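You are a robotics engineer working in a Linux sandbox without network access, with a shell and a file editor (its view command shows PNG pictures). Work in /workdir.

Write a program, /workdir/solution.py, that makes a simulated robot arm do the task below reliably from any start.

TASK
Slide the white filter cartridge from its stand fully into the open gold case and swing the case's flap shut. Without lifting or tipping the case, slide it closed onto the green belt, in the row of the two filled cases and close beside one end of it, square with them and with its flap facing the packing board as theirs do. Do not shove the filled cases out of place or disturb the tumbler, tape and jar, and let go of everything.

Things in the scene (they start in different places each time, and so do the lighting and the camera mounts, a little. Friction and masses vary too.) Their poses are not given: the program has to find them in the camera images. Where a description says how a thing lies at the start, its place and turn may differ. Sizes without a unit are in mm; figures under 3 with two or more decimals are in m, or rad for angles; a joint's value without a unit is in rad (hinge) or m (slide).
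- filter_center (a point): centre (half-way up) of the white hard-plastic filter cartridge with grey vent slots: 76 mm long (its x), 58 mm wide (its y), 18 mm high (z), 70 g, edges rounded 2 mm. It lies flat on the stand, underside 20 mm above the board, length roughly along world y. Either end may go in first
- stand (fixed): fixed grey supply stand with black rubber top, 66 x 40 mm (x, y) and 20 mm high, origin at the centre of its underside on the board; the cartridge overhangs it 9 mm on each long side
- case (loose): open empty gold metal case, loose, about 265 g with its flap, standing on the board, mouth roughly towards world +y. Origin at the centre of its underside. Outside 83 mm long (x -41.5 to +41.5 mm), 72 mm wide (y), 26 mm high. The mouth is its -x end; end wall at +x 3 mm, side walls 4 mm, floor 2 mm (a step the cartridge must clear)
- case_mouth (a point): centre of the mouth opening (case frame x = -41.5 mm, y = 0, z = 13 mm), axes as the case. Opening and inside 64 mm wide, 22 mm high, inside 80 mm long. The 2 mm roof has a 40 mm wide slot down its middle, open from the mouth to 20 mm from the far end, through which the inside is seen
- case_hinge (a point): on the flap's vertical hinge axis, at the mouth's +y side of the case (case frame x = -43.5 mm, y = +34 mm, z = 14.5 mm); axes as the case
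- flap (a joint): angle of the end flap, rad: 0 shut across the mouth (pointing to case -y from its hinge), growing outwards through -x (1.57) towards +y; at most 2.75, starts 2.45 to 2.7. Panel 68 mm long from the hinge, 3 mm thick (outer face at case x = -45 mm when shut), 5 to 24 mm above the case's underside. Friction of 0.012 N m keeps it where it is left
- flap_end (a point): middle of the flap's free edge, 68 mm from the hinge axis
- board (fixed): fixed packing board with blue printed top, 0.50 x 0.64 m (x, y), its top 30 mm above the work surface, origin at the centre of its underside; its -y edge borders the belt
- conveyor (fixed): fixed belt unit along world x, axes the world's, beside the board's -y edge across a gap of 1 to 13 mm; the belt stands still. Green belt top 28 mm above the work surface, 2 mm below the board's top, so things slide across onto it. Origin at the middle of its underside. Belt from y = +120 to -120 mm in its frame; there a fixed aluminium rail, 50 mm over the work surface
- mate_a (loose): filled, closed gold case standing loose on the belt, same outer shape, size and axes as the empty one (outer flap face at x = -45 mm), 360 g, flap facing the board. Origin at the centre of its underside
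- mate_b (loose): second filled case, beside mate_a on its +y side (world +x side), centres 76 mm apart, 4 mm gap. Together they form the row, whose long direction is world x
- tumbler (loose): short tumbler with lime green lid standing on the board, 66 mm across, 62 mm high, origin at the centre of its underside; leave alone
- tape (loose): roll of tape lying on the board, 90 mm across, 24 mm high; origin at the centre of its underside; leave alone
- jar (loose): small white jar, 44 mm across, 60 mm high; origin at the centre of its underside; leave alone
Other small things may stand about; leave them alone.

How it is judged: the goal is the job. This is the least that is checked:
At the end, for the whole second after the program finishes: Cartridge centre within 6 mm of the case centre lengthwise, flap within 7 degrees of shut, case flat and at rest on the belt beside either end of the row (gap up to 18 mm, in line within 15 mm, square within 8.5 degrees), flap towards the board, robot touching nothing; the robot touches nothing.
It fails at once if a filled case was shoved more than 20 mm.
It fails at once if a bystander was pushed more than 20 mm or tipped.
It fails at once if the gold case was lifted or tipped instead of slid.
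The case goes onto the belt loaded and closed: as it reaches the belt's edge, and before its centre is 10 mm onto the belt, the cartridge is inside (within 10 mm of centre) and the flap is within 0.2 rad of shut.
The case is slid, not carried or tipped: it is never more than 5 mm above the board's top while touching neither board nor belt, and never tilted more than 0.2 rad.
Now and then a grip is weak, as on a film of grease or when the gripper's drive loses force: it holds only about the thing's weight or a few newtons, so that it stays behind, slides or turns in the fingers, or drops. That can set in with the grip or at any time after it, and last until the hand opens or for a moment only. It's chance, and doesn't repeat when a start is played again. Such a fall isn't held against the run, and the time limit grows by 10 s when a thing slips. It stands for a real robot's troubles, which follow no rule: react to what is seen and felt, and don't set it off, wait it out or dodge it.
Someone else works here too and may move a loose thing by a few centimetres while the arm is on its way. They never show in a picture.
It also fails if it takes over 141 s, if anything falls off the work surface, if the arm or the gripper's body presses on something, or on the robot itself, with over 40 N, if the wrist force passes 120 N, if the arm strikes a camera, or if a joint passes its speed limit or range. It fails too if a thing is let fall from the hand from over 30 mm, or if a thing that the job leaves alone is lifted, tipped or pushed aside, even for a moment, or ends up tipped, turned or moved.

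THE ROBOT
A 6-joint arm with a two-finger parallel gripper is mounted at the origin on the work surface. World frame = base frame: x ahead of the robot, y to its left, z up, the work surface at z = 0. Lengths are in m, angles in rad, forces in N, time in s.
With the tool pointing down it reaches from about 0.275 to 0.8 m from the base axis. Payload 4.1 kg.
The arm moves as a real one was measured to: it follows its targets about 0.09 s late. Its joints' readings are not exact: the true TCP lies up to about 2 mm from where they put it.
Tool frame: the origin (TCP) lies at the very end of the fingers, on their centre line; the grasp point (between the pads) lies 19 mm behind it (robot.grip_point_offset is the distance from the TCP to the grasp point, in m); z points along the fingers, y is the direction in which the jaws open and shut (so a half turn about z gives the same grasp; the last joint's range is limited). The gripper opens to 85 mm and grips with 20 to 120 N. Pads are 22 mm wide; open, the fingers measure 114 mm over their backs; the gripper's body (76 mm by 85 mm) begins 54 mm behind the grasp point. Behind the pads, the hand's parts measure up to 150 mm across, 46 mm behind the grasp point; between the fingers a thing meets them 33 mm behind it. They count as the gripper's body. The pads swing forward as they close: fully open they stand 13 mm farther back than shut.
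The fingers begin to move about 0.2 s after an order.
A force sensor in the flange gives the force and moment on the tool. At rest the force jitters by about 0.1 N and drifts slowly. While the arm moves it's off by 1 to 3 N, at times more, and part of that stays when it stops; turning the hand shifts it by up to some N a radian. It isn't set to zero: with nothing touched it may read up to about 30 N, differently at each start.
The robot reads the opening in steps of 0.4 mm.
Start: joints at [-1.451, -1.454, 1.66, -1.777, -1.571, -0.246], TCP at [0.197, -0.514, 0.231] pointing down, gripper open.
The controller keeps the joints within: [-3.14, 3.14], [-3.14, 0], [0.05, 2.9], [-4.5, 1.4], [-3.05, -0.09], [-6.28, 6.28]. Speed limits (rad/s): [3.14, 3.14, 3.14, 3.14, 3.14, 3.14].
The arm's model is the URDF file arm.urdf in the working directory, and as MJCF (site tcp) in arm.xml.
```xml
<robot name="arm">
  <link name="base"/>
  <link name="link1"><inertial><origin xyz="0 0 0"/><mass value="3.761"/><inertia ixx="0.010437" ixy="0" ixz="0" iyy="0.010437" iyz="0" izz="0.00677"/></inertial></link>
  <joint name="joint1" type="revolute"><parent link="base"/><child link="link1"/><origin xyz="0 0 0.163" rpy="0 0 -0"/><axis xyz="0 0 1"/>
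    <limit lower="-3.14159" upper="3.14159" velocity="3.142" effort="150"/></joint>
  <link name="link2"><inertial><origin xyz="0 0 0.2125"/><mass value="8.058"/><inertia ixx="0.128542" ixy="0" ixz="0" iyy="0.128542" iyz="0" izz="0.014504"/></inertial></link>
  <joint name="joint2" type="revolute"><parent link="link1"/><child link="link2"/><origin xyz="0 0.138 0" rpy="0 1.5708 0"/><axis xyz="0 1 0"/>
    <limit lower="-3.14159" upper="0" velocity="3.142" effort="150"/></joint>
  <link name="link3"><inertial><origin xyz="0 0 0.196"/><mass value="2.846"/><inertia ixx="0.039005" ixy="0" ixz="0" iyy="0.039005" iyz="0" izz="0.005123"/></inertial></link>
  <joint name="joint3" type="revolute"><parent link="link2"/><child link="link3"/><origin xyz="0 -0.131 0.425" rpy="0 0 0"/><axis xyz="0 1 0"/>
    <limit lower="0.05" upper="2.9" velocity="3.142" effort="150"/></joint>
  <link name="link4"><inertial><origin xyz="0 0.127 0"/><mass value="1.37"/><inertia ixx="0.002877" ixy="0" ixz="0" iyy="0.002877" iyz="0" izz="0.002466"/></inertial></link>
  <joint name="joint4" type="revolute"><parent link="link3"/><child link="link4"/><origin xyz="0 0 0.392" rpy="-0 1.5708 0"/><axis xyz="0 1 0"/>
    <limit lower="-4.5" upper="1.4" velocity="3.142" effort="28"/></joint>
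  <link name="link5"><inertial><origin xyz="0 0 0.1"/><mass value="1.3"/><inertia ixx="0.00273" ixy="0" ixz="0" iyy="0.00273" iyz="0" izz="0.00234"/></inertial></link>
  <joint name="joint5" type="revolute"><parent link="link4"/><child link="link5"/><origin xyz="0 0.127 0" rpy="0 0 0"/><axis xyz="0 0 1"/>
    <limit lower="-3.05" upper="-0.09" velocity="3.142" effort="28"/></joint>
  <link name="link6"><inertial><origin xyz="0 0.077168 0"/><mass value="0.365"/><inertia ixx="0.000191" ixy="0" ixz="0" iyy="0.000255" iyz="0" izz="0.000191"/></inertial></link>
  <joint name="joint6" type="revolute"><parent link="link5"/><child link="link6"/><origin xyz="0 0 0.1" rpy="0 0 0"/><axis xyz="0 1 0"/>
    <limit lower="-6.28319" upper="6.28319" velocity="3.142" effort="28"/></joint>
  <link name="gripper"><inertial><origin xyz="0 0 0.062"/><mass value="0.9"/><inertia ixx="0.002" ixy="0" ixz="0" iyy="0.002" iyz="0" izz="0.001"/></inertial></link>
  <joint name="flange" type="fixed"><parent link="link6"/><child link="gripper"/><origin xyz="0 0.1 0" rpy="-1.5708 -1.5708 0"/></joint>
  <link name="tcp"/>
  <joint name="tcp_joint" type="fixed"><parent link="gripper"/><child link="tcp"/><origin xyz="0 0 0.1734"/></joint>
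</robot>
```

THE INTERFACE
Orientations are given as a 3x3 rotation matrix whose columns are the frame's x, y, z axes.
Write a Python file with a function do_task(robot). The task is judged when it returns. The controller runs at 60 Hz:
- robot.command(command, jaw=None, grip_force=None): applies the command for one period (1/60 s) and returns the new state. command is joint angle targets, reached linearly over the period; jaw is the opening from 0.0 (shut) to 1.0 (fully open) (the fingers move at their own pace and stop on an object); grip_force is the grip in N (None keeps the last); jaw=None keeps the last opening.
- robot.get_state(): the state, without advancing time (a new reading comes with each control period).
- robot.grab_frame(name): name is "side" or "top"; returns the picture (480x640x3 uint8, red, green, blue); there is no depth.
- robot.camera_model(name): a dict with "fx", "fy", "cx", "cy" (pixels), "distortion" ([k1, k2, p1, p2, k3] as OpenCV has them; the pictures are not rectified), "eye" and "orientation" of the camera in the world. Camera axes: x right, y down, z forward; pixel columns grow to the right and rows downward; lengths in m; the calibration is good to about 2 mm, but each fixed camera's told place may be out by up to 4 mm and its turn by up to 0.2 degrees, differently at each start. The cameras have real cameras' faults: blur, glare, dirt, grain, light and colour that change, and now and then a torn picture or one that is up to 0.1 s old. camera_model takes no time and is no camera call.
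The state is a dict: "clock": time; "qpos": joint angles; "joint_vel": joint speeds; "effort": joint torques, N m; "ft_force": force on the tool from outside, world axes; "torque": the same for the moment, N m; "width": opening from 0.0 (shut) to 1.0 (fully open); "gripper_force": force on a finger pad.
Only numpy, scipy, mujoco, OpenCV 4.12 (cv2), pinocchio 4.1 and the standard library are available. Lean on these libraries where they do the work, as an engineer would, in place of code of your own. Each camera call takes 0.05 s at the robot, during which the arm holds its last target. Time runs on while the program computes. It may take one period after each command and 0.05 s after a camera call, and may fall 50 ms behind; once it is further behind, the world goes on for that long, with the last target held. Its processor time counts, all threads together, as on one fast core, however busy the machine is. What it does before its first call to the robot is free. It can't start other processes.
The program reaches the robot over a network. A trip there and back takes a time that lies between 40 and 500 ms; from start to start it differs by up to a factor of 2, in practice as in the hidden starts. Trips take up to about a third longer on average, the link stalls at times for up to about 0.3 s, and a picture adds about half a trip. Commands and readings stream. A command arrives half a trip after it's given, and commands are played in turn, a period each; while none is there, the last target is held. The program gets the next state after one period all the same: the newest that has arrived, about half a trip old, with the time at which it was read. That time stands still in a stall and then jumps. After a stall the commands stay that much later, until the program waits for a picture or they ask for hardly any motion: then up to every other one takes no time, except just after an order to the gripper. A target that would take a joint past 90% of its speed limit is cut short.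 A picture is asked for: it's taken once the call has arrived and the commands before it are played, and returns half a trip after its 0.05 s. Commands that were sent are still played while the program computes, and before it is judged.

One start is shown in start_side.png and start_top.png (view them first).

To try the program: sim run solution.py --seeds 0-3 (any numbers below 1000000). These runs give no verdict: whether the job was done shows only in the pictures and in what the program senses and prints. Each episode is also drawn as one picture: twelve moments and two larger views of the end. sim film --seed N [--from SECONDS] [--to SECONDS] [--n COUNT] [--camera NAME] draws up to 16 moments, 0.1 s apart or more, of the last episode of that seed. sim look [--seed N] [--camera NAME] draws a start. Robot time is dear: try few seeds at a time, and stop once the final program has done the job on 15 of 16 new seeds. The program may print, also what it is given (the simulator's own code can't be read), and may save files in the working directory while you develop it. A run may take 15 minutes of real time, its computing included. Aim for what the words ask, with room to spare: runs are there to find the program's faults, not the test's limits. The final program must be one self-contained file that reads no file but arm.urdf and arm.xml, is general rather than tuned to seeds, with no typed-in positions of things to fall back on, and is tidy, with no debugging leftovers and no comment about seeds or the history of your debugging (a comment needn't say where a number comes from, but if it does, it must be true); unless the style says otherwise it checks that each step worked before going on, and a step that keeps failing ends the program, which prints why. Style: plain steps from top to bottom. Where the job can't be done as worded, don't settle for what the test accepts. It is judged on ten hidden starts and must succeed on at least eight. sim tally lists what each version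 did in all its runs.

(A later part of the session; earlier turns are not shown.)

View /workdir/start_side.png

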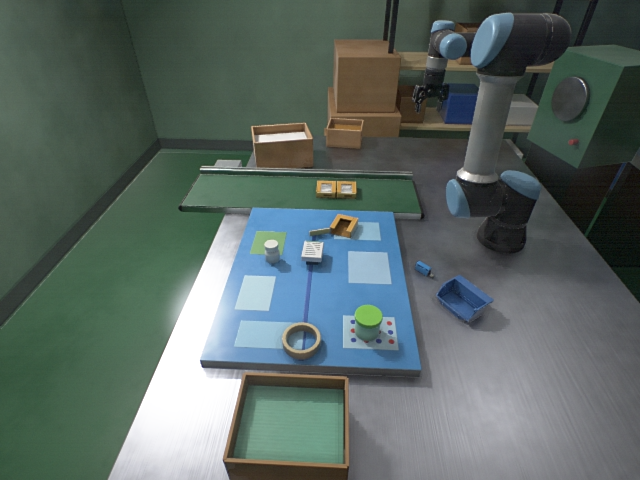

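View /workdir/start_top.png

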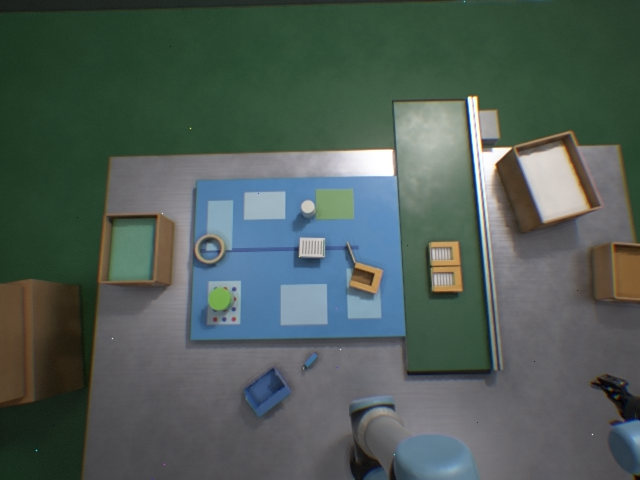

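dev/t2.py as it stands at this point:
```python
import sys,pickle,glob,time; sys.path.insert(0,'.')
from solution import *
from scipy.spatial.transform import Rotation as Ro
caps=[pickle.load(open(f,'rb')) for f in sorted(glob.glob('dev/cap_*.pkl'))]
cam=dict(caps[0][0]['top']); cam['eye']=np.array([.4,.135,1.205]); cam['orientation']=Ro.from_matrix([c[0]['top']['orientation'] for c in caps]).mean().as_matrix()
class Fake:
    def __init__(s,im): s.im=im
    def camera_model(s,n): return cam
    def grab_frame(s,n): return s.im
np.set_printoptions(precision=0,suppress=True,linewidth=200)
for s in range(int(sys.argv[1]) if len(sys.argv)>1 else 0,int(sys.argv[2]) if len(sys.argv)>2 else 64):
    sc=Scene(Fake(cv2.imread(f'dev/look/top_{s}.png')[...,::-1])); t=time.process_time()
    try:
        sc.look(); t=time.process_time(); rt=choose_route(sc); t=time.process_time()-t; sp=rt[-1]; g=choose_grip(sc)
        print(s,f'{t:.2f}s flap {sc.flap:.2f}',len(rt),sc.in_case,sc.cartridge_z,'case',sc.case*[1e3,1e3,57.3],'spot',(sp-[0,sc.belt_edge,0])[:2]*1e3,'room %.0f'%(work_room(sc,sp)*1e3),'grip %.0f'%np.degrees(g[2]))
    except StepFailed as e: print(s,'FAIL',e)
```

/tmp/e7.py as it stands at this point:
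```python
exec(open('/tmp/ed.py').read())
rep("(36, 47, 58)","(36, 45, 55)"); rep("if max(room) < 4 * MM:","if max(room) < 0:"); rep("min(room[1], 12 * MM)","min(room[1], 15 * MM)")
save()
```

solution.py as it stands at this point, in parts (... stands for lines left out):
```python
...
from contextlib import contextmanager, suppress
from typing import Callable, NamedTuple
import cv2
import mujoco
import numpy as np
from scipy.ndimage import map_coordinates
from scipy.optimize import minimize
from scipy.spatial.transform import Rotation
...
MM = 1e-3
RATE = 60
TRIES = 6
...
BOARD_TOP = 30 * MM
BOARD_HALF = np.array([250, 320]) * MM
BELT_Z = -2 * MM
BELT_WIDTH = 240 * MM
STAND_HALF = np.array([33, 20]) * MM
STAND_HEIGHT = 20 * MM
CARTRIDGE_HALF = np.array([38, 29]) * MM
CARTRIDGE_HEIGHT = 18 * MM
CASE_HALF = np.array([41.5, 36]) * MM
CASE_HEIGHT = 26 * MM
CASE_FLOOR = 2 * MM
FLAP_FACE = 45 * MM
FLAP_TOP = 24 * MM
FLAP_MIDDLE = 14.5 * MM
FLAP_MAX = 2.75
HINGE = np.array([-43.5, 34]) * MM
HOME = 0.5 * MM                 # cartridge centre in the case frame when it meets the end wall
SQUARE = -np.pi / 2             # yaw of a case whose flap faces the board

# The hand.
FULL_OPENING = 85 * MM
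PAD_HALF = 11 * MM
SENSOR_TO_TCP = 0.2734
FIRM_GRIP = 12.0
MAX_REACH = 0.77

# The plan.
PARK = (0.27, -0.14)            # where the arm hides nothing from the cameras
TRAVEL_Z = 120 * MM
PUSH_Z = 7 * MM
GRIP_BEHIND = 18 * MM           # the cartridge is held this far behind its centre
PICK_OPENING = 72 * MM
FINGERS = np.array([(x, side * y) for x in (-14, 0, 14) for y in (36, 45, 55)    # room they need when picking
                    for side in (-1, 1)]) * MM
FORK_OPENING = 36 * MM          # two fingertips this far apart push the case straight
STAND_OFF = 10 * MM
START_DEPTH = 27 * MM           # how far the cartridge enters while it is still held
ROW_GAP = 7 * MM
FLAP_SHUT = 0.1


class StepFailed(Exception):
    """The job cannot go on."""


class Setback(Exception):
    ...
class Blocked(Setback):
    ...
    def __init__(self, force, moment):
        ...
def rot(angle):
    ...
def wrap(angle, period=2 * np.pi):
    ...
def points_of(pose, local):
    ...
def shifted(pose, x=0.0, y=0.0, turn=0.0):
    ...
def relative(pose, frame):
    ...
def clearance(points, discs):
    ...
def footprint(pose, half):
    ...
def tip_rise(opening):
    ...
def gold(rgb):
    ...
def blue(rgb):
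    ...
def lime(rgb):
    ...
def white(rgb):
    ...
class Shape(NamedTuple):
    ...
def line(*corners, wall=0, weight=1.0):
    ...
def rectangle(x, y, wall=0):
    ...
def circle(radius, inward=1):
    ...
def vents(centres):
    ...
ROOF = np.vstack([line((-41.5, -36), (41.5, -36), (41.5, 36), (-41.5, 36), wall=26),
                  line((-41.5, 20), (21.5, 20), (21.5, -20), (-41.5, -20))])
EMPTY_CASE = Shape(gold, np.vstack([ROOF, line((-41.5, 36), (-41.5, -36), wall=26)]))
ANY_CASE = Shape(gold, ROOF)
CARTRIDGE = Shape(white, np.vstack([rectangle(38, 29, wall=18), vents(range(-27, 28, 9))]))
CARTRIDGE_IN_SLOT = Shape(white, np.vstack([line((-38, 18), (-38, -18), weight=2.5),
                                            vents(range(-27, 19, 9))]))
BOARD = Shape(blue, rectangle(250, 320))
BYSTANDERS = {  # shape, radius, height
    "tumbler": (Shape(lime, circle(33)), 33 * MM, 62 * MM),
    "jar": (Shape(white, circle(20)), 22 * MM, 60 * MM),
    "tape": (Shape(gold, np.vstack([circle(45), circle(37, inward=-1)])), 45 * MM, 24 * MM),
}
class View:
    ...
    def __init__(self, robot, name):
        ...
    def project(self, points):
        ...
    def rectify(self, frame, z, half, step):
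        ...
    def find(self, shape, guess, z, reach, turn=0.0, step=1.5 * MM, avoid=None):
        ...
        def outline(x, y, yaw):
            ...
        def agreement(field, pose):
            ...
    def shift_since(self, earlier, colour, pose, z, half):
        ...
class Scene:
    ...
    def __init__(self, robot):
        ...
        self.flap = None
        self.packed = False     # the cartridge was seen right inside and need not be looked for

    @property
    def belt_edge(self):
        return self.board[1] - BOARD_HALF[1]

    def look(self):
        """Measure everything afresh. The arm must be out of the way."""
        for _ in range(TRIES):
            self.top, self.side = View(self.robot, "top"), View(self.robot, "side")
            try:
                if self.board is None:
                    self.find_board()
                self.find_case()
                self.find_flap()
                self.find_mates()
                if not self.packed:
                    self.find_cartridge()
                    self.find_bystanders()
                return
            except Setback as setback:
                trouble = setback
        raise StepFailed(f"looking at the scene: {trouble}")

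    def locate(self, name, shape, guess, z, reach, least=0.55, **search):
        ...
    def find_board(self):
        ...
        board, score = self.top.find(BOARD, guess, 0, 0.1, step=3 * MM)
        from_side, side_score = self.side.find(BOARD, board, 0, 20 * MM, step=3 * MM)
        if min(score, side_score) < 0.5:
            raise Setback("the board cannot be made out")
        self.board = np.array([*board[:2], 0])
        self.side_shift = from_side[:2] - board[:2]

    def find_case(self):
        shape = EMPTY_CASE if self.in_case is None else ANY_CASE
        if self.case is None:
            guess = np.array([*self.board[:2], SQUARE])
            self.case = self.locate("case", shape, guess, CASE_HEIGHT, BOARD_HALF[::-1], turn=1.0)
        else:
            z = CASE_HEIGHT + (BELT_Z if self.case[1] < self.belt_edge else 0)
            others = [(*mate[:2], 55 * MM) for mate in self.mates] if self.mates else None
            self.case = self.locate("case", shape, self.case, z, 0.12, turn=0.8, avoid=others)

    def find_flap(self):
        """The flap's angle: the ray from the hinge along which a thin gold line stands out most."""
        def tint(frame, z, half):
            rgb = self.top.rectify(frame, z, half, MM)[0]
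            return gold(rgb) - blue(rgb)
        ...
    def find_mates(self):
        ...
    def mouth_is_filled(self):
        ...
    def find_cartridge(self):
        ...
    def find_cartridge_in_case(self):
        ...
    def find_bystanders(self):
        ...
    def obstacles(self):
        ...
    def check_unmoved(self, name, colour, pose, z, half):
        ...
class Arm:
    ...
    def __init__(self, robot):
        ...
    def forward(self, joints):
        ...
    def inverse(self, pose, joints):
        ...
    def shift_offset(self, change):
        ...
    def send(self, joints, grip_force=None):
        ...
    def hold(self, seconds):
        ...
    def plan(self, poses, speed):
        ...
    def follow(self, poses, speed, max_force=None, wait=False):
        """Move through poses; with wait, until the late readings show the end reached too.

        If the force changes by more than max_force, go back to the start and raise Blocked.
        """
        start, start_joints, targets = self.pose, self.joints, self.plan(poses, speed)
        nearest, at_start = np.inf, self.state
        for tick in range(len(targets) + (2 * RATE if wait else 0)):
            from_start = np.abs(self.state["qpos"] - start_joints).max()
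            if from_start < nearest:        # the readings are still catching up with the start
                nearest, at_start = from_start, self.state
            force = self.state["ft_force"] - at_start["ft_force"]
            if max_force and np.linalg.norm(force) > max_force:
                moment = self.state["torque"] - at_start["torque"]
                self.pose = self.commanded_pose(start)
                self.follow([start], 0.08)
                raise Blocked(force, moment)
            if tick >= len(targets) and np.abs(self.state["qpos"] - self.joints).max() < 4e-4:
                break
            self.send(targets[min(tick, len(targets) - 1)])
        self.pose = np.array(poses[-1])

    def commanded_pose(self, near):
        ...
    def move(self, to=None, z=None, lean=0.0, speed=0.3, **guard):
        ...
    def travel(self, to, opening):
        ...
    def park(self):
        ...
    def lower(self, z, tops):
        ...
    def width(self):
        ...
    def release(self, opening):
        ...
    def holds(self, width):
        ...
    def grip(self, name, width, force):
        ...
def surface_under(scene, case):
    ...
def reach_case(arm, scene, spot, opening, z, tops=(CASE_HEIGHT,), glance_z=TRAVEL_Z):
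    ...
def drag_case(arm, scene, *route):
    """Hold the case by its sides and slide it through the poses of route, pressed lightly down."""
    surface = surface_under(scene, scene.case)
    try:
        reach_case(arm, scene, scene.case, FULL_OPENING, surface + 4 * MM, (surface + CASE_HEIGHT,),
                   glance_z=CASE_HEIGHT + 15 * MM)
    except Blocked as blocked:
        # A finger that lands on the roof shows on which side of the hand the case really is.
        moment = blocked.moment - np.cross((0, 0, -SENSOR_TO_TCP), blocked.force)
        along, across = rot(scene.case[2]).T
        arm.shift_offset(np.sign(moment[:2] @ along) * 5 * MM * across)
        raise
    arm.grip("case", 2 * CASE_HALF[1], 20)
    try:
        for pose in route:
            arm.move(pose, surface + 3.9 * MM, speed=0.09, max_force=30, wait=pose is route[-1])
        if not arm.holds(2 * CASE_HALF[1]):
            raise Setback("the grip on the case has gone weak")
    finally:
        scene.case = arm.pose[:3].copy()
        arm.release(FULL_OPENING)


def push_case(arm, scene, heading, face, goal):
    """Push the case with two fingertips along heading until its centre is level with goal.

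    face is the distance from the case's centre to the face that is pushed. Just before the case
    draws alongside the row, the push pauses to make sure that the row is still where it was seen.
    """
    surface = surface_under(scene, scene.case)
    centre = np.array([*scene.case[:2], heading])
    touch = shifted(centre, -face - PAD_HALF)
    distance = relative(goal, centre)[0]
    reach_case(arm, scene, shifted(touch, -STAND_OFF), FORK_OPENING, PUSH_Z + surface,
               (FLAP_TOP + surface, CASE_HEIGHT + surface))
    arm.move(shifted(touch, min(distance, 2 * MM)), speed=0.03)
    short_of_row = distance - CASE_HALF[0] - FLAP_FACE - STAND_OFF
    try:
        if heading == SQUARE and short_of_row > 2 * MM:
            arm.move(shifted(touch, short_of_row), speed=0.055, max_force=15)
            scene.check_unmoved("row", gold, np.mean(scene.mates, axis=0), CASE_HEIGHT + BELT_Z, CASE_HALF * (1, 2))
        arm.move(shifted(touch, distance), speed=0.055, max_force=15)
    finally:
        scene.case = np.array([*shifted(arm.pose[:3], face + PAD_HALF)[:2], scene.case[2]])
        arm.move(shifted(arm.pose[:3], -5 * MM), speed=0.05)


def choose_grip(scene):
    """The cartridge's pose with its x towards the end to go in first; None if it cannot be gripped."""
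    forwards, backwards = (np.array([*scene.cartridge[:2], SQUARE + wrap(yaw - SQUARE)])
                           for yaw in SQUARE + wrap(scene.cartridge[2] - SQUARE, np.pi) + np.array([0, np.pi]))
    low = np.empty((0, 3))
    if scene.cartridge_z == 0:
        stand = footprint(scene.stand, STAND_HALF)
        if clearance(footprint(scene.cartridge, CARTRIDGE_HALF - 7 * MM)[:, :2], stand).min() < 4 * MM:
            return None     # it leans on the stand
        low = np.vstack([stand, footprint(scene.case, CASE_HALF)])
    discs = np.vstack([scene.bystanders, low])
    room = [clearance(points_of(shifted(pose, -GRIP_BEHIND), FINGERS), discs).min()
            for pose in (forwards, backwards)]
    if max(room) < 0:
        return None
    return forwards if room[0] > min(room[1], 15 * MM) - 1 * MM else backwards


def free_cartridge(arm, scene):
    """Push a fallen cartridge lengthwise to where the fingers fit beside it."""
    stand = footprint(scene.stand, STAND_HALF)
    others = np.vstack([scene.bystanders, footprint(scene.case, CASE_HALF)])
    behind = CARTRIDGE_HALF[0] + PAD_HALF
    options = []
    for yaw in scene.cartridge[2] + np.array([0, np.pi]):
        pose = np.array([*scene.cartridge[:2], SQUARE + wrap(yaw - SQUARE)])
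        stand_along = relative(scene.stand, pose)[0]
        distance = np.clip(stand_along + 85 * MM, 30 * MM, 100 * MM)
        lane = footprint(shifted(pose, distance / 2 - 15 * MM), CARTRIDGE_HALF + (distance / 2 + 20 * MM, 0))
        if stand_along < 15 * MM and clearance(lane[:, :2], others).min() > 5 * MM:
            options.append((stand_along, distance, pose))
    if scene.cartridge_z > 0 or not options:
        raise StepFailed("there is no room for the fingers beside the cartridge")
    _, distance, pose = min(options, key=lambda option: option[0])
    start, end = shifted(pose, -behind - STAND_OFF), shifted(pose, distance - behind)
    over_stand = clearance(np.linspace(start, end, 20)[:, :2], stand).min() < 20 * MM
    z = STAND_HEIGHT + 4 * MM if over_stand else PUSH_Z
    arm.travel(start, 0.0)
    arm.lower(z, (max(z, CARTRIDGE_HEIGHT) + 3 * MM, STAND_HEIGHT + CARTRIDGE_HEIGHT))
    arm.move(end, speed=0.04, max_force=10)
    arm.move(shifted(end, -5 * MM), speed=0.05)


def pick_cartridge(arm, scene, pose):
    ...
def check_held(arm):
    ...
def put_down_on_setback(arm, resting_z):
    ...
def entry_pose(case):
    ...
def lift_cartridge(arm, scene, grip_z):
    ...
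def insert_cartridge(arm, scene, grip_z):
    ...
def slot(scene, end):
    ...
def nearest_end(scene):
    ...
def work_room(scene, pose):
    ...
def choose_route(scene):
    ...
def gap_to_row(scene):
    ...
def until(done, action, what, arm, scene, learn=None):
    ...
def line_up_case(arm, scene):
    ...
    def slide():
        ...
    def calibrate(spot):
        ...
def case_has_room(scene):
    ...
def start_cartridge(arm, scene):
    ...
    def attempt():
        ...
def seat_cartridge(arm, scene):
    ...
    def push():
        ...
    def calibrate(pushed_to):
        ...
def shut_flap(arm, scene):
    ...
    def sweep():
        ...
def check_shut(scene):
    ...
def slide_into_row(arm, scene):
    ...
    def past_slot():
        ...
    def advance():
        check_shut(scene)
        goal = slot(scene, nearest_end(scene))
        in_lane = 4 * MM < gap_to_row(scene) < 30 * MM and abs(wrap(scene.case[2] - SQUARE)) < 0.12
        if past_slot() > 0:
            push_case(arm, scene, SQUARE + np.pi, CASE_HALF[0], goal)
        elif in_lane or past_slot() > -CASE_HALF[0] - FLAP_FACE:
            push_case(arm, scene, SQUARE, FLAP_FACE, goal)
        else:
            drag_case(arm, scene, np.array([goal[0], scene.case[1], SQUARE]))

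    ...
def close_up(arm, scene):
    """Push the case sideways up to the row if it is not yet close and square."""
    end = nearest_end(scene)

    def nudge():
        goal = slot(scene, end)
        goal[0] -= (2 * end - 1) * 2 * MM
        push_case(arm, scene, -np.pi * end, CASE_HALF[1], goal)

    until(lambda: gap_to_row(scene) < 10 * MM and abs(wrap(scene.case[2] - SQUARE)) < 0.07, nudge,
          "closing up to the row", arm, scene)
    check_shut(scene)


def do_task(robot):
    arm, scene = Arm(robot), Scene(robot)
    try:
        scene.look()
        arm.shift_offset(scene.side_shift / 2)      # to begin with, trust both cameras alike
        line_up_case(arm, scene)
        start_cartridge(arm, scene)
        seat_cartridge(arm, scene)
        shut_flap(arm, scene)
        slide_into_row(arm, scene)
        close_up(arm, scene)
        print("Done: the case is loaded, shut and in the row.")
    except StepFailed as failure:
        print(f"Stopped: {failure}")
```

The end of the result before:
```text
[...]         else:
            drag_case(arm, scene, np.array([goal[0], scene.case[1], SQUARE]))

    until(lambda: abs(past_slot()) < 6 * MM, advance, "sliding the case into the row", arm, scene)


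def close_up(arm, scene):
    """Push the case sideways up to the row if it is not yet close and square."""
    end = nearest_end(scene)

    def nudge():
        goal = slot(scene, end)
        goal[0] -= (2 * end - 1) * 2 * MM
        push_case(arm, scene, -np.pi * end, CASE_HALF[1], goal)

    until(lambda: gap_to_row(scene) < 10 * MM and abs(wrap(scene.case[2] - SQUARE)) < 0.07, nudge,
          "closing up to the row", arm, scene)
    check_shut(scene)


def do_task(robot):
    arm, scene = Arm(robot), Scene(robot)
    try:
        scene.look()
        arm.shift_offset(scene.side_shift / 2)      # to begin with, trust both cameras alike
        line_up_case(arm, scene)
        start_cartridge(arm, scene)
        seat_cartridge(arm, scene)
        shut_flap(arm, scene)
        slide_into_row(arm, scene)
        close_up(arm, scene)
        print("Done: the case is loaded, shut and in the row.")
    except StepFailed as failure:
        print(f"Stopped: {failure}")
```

```bash
cd /workdir; cat > /tmp/e9.py <<'E'
exec(open('/tmp/ed.py').read())
rep('''        nearest, at_start = np.inf, self.state
''','''        nearest, at_start, tolerance = np.inf, self.state, max(4e-4, 0.025 * speed)
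''')
rep(".max() < 4e-4:",".max() < tolerance:")
func('find_case','''
    def find_case(self):
        if self.case is None:
            anywhere = np.array([*self.board[:2], SQUARE])
            self.case = self.locate("case", EMPTY_CASE, anywhere, CASE_HEIGHT, BOARD_HALF[::-1], turn=1.0)
        else:
            shape = EMPTY_CASE if self.in_case is None else ANY_CASE
            row = [(*mate[:2], 55 * MM) for mate in self.mates] if self.mates else None
            self.case = self.locate("case", shape, self.case, self.surface + CASE_HEIGHT, 0.24, turn=0.9, avoid=row)
''','    ')
rep('''    def look(self):''','''    @property
    def surface(self):
        """Height of what the case stands on."""
        return BELT_Z if self.case[1] < self.belt_edge - CASE_HALF[0] else 0.0

    def look(self):''')
s=re.sub(r'def surface_under\(.*?\n\n\n','',s,flags=re.S)
s=s.replace("surface_under(scene, scene.case)","scene.surface")
rep("ROW_GAP = 7 * MM\nFLAP_SHUT = 0.1","ROW_GAP = 8 * MM                # leaves room to slide in without brushing the row\nFLAP_SHUT = 0.1                 # rad")
rep("FIRM_GRIP = 12.0","FIRM_GRIP = 12.0                # N on a pad")
rep('''        in_lane = 4 * MM < gap_to_row(scene) < 30 * MM and abs(wrap(scene.case[2] - SQUARE)) < 0.12
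''','''        in_lane = 4.5 * MM < gap_to_row(scene) < 30 * MM and abs(scene.case[2] - SQUARE) < 0.12
        alongside = gap_to_row(scene) > 0 and past_slot() > -CASE_HALF[0] - FLAP_FACE
''')
rep("elif in_lane or past_slot() > -CASE_HALF[0] - FLAP_FACE:","elif in_lane or alongside:")
rep("gap_to_row(scene) < 10 * MM and abs(wrap(scene.case[2] - SQUARE)) < 0.07","gap_to_row(scene) < 11 * MM and abs(scene.case[2] - SQUARE) < 0.07")
rep('''            scene.check_unmoved("row", gold, np.mean(scene.mates, axis=0), CASE_HEIGHT + BELT_Z, CASE_HALF * (1, 2))''',
'''            row = np.mean(scene.mates, axis=0)
            scene.check_unmoved("row", gold, row, BELT_Z + CASE_HEIGHT, CASE_HALF * (1, 2))''')
rep('''    forwards, backwards = (np.array([*scene.cartridge[:2], SQUARE + wrap(yaw - SQUARE)])
                           for yaw in SQUARE + wrap(scene.cartridge[2] - SQUARE, np.pi) + np.array([0, np.pi]))
''','''    forwards, backwards = both_ways(scene.cartridge)
''')
rep('''    for yaw in scene.cartridge[2] + np.array([0, np.pi]):
        pose = np.array([*scene.cartridge[:2], SQUARE + wrap(yaw - SQUARE)])
''','''    for pose in both_ways(scene.cartridge):
''')
rep('''def choose_grip(''','''def both_ways(cartridge):
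    """The cartridge's pose with the end nearer the belt in front, and with the other end."""
    turn = wrap(cartridge[2] - SQUARE, np.pi)
    return [np.array([*cartridge[:2], SQUARE + angle]) for angle in (turn, wrap(turn + np.pi))]


def choose_grip(''')
rep('''        print("Done: the case is loaded, shut and in the row.")
''','''        report(scene)
''')
rep('''def do_task(''','''def report(scene):
    along, _, turn = relative(scene.case, slot(scene, nearest_end(scene)))
    print(f"Done: gap {gap_to_row(scene) / MM:.1f} mm, out of line {along / MM:.1f} mm, "
          f"turned {np.degrees(turn):.1f} deg, flap {np.degrees(scene.flap):.0f} deg, "
          f"cartridge {scene.in_case / MM:.1f} mm from the centre")


def do_task(''')
save()
E
python3 /tmp/e9.py; python3 dev/t2.py 30 34; awk 'length>116' solution.py; sim run solution.py --seeds 100-103
```

```text
30 0.03s flap 2.64 1 None 0.02 case [ 514.   72. -104.] spot [473. 100.] room 156 grip -72
31 0.05s flap 2.49 1 None 0.02 case [ 520.  137. -111.] spot [423. 100.] room 106 grip -96
32 0.05s flap 2.58 1 None 0.02 case [487. 154. -66.] spot [430. 100.] room 100 grip -92
33 0.03s flap 2.64 1 None 0.02 case [555.  71. -92.] spot [634. 100.] room 60 grip -262
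seed 100: ran (69.38 s, 2.53 s of it while the program computed)
  peaks (forces smoothed over 0.04 s; joint_speed as a share of its limit): {'wrist_N': 6.14, 'joint_speed': 0.57}
  printed:
    Done: gap 7.8 mm, out of line 1.2 mm, turned -0.3 deg, flap 2 deg, cartridge 0.1 mm from the centre
seed 101: ran (70.24 s, 2.56 s of it while the program computed)
  peaks (forces smoothed over 0.04 s; joint_speed as a share of its limit): {'wrist_N': 4.94, 'joint_speed': 0.57}
  printed:
    Done: gap 7.7 mm, out of line 1.2 mm, turned 0.0 deg, flap 0 deg, cartridge -0.1 mm from the centre
seed 102: ran (76.16 s, 3.23 s of it while the program computed)
  peaks (forces smoothed over 0.04 s; joint_speed as a share of its limit): {'wrist_N': 7.75, 'joint_speed': 0.56}; upsets: ['case was moved 26 mm at 3.6 s']
  printed:
    lining up the case: the case has been moved
    Done: gap 10.2 mm, out of line 1.3 mm, turned -0.7 deg, flap 0 deg, cartridge -0.4 mm from the centre
seed 103: ran (89.86 s, 3.38 s of it while the program computed)
  peaks (forces smoothed over 0.04 s; joint_speed as a share of its limit): {'wrist_N': 7.16, 'joint_speed': 0.57}; upsets: ['case was moved 18 mm at 3.9 s']
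  printed:
    lining up the case: the case has been moved
    Done: gap 7.2 mm, out of line -0.2 mm, turned -0.4 deg, flap 0 deg, cartridge 0.3 mm from the centre
seed 100 drawn, picture: /workdir/pics/film_24_100.png
seed 101 drawn, picture: /workdir/pics/film_24_101.png
seed 102 drawn, picture: /workdir/pics/film_24_102.png
seed 103 drawn, picture: /workdir/pics/film_24_103.png
4 run
```

View /workdir/pics/film_24_103.png

```bash
cd /workdir; sim run solution.py --seeds 104-107
```

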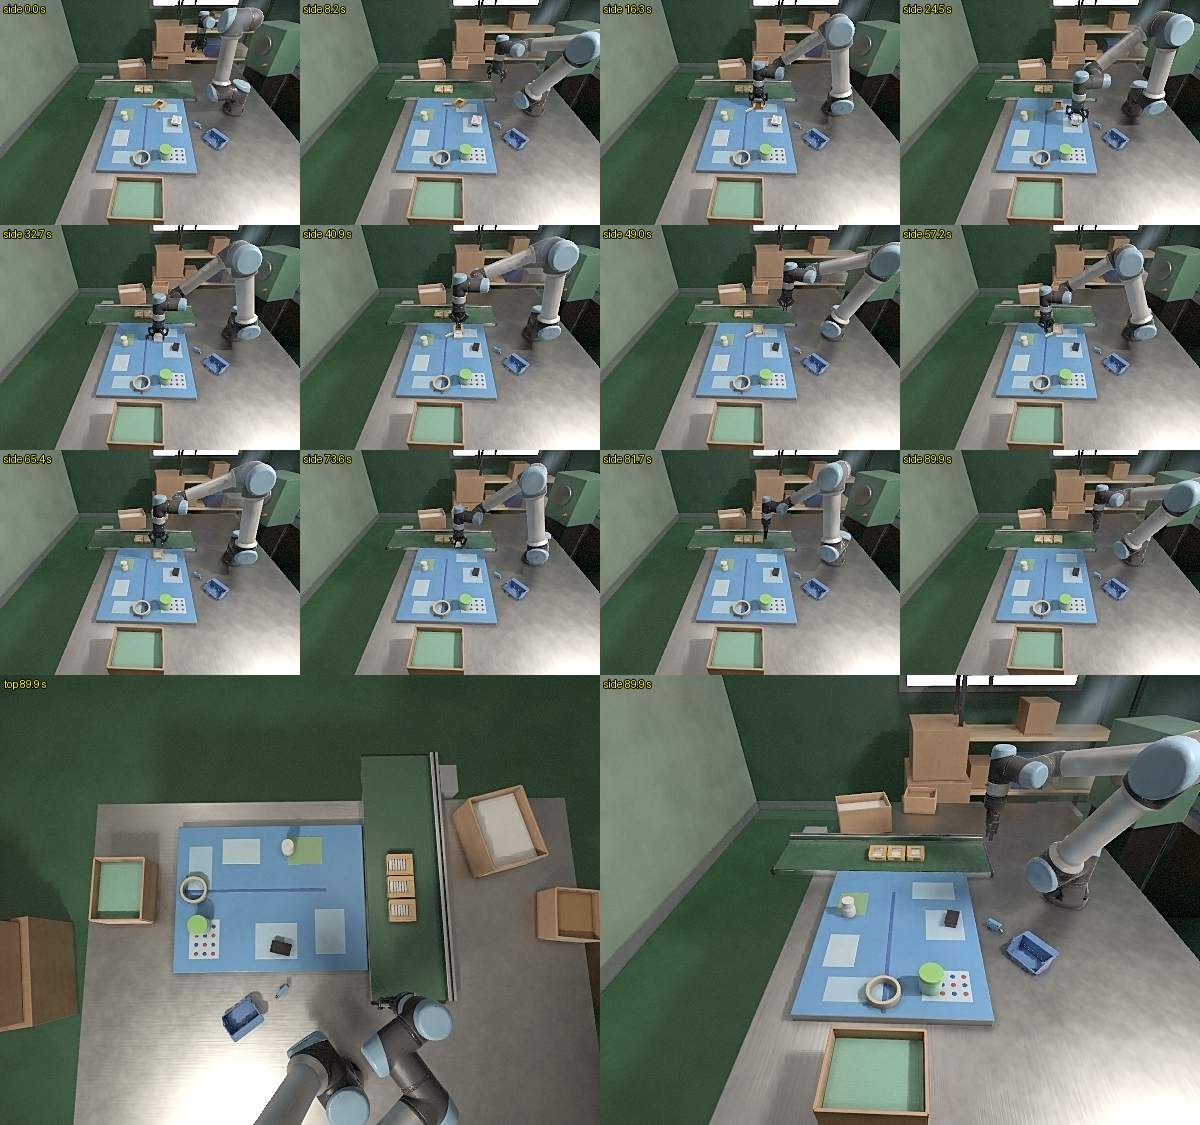

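```text
seed 104: ran (62.89 s, 5.16 s of it while the program computed)
  peaks (forces smoothed over 0.04 s; joint_speed as a share of its limit): {'wrist_N': 10.62, 'joint_speed': 0.49}
  printed:
    starting the cartridge: the cartridge has been moved
    starting the cartridge: the cartridge has been moved
    starting the cartridge: the cartridge has been moved
    starting the cartridge: the cartridge has been moved
    starting the cartridge: the cartridge has been moved
    starting the cartridge: the cartridge has been moved
    Stopped: starting the cartridge: still not done after 6 tries (the cartridge has been moved)
seed 105: ran (76.06 s, 3.3 s of it while the program computed)
  peaks (forces smoothed over 0.04 s; joint_speed as a share of its limit): {'wrist_N': 5.11, 'joint_speed': 0.56}; upsets: ['case was moved 29 mm at 3.6 s']
  printed:
    lining up the case: the case has been moved
    Done: gap 8.9 mm, out of line -0.0 mm, turned -0.6 deg, flap 0 deg, cartridge 0.2 mm from the centre
seed 106: ran (77.5 s, 2.48 s of it while the program computed)
  peaks (forces smoothed over 0.04 s; joint_speed as a share of its limit): {'wrist_N': 5.77, 'joint_speed': 0.57}
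  printed:
    Done: gap 8.1 mm, out of line 0.2 mm, turned -0.5 deg, flap 0 deg, cartridge 0.4 mm from the centre
seed 107: ran (76.01 s, 2.64 s of it while the program computed)
  peaks (forces smoothed over 0.04 s; joint_speed as a share of its limit): {'wrist_N': 5.02, 'joint_speed': 0.57}
  printed:
    Done: gap 9.6 mm, out of line 0.2 mm, turned -0.4 deg, flap 0 deg, cartridge 1.1 mm from the centre
seed 104 drawn, picture: /workdir/pics/film_28_104.png
seed 105 drawn, picture: /workdir/pics/film_28_105.png
seed 106 drawn, picture: /workdir/pics/film_28_106.png
seed 107 drawn, picture: /workdir/pics/film_28_107.png
4 run
```

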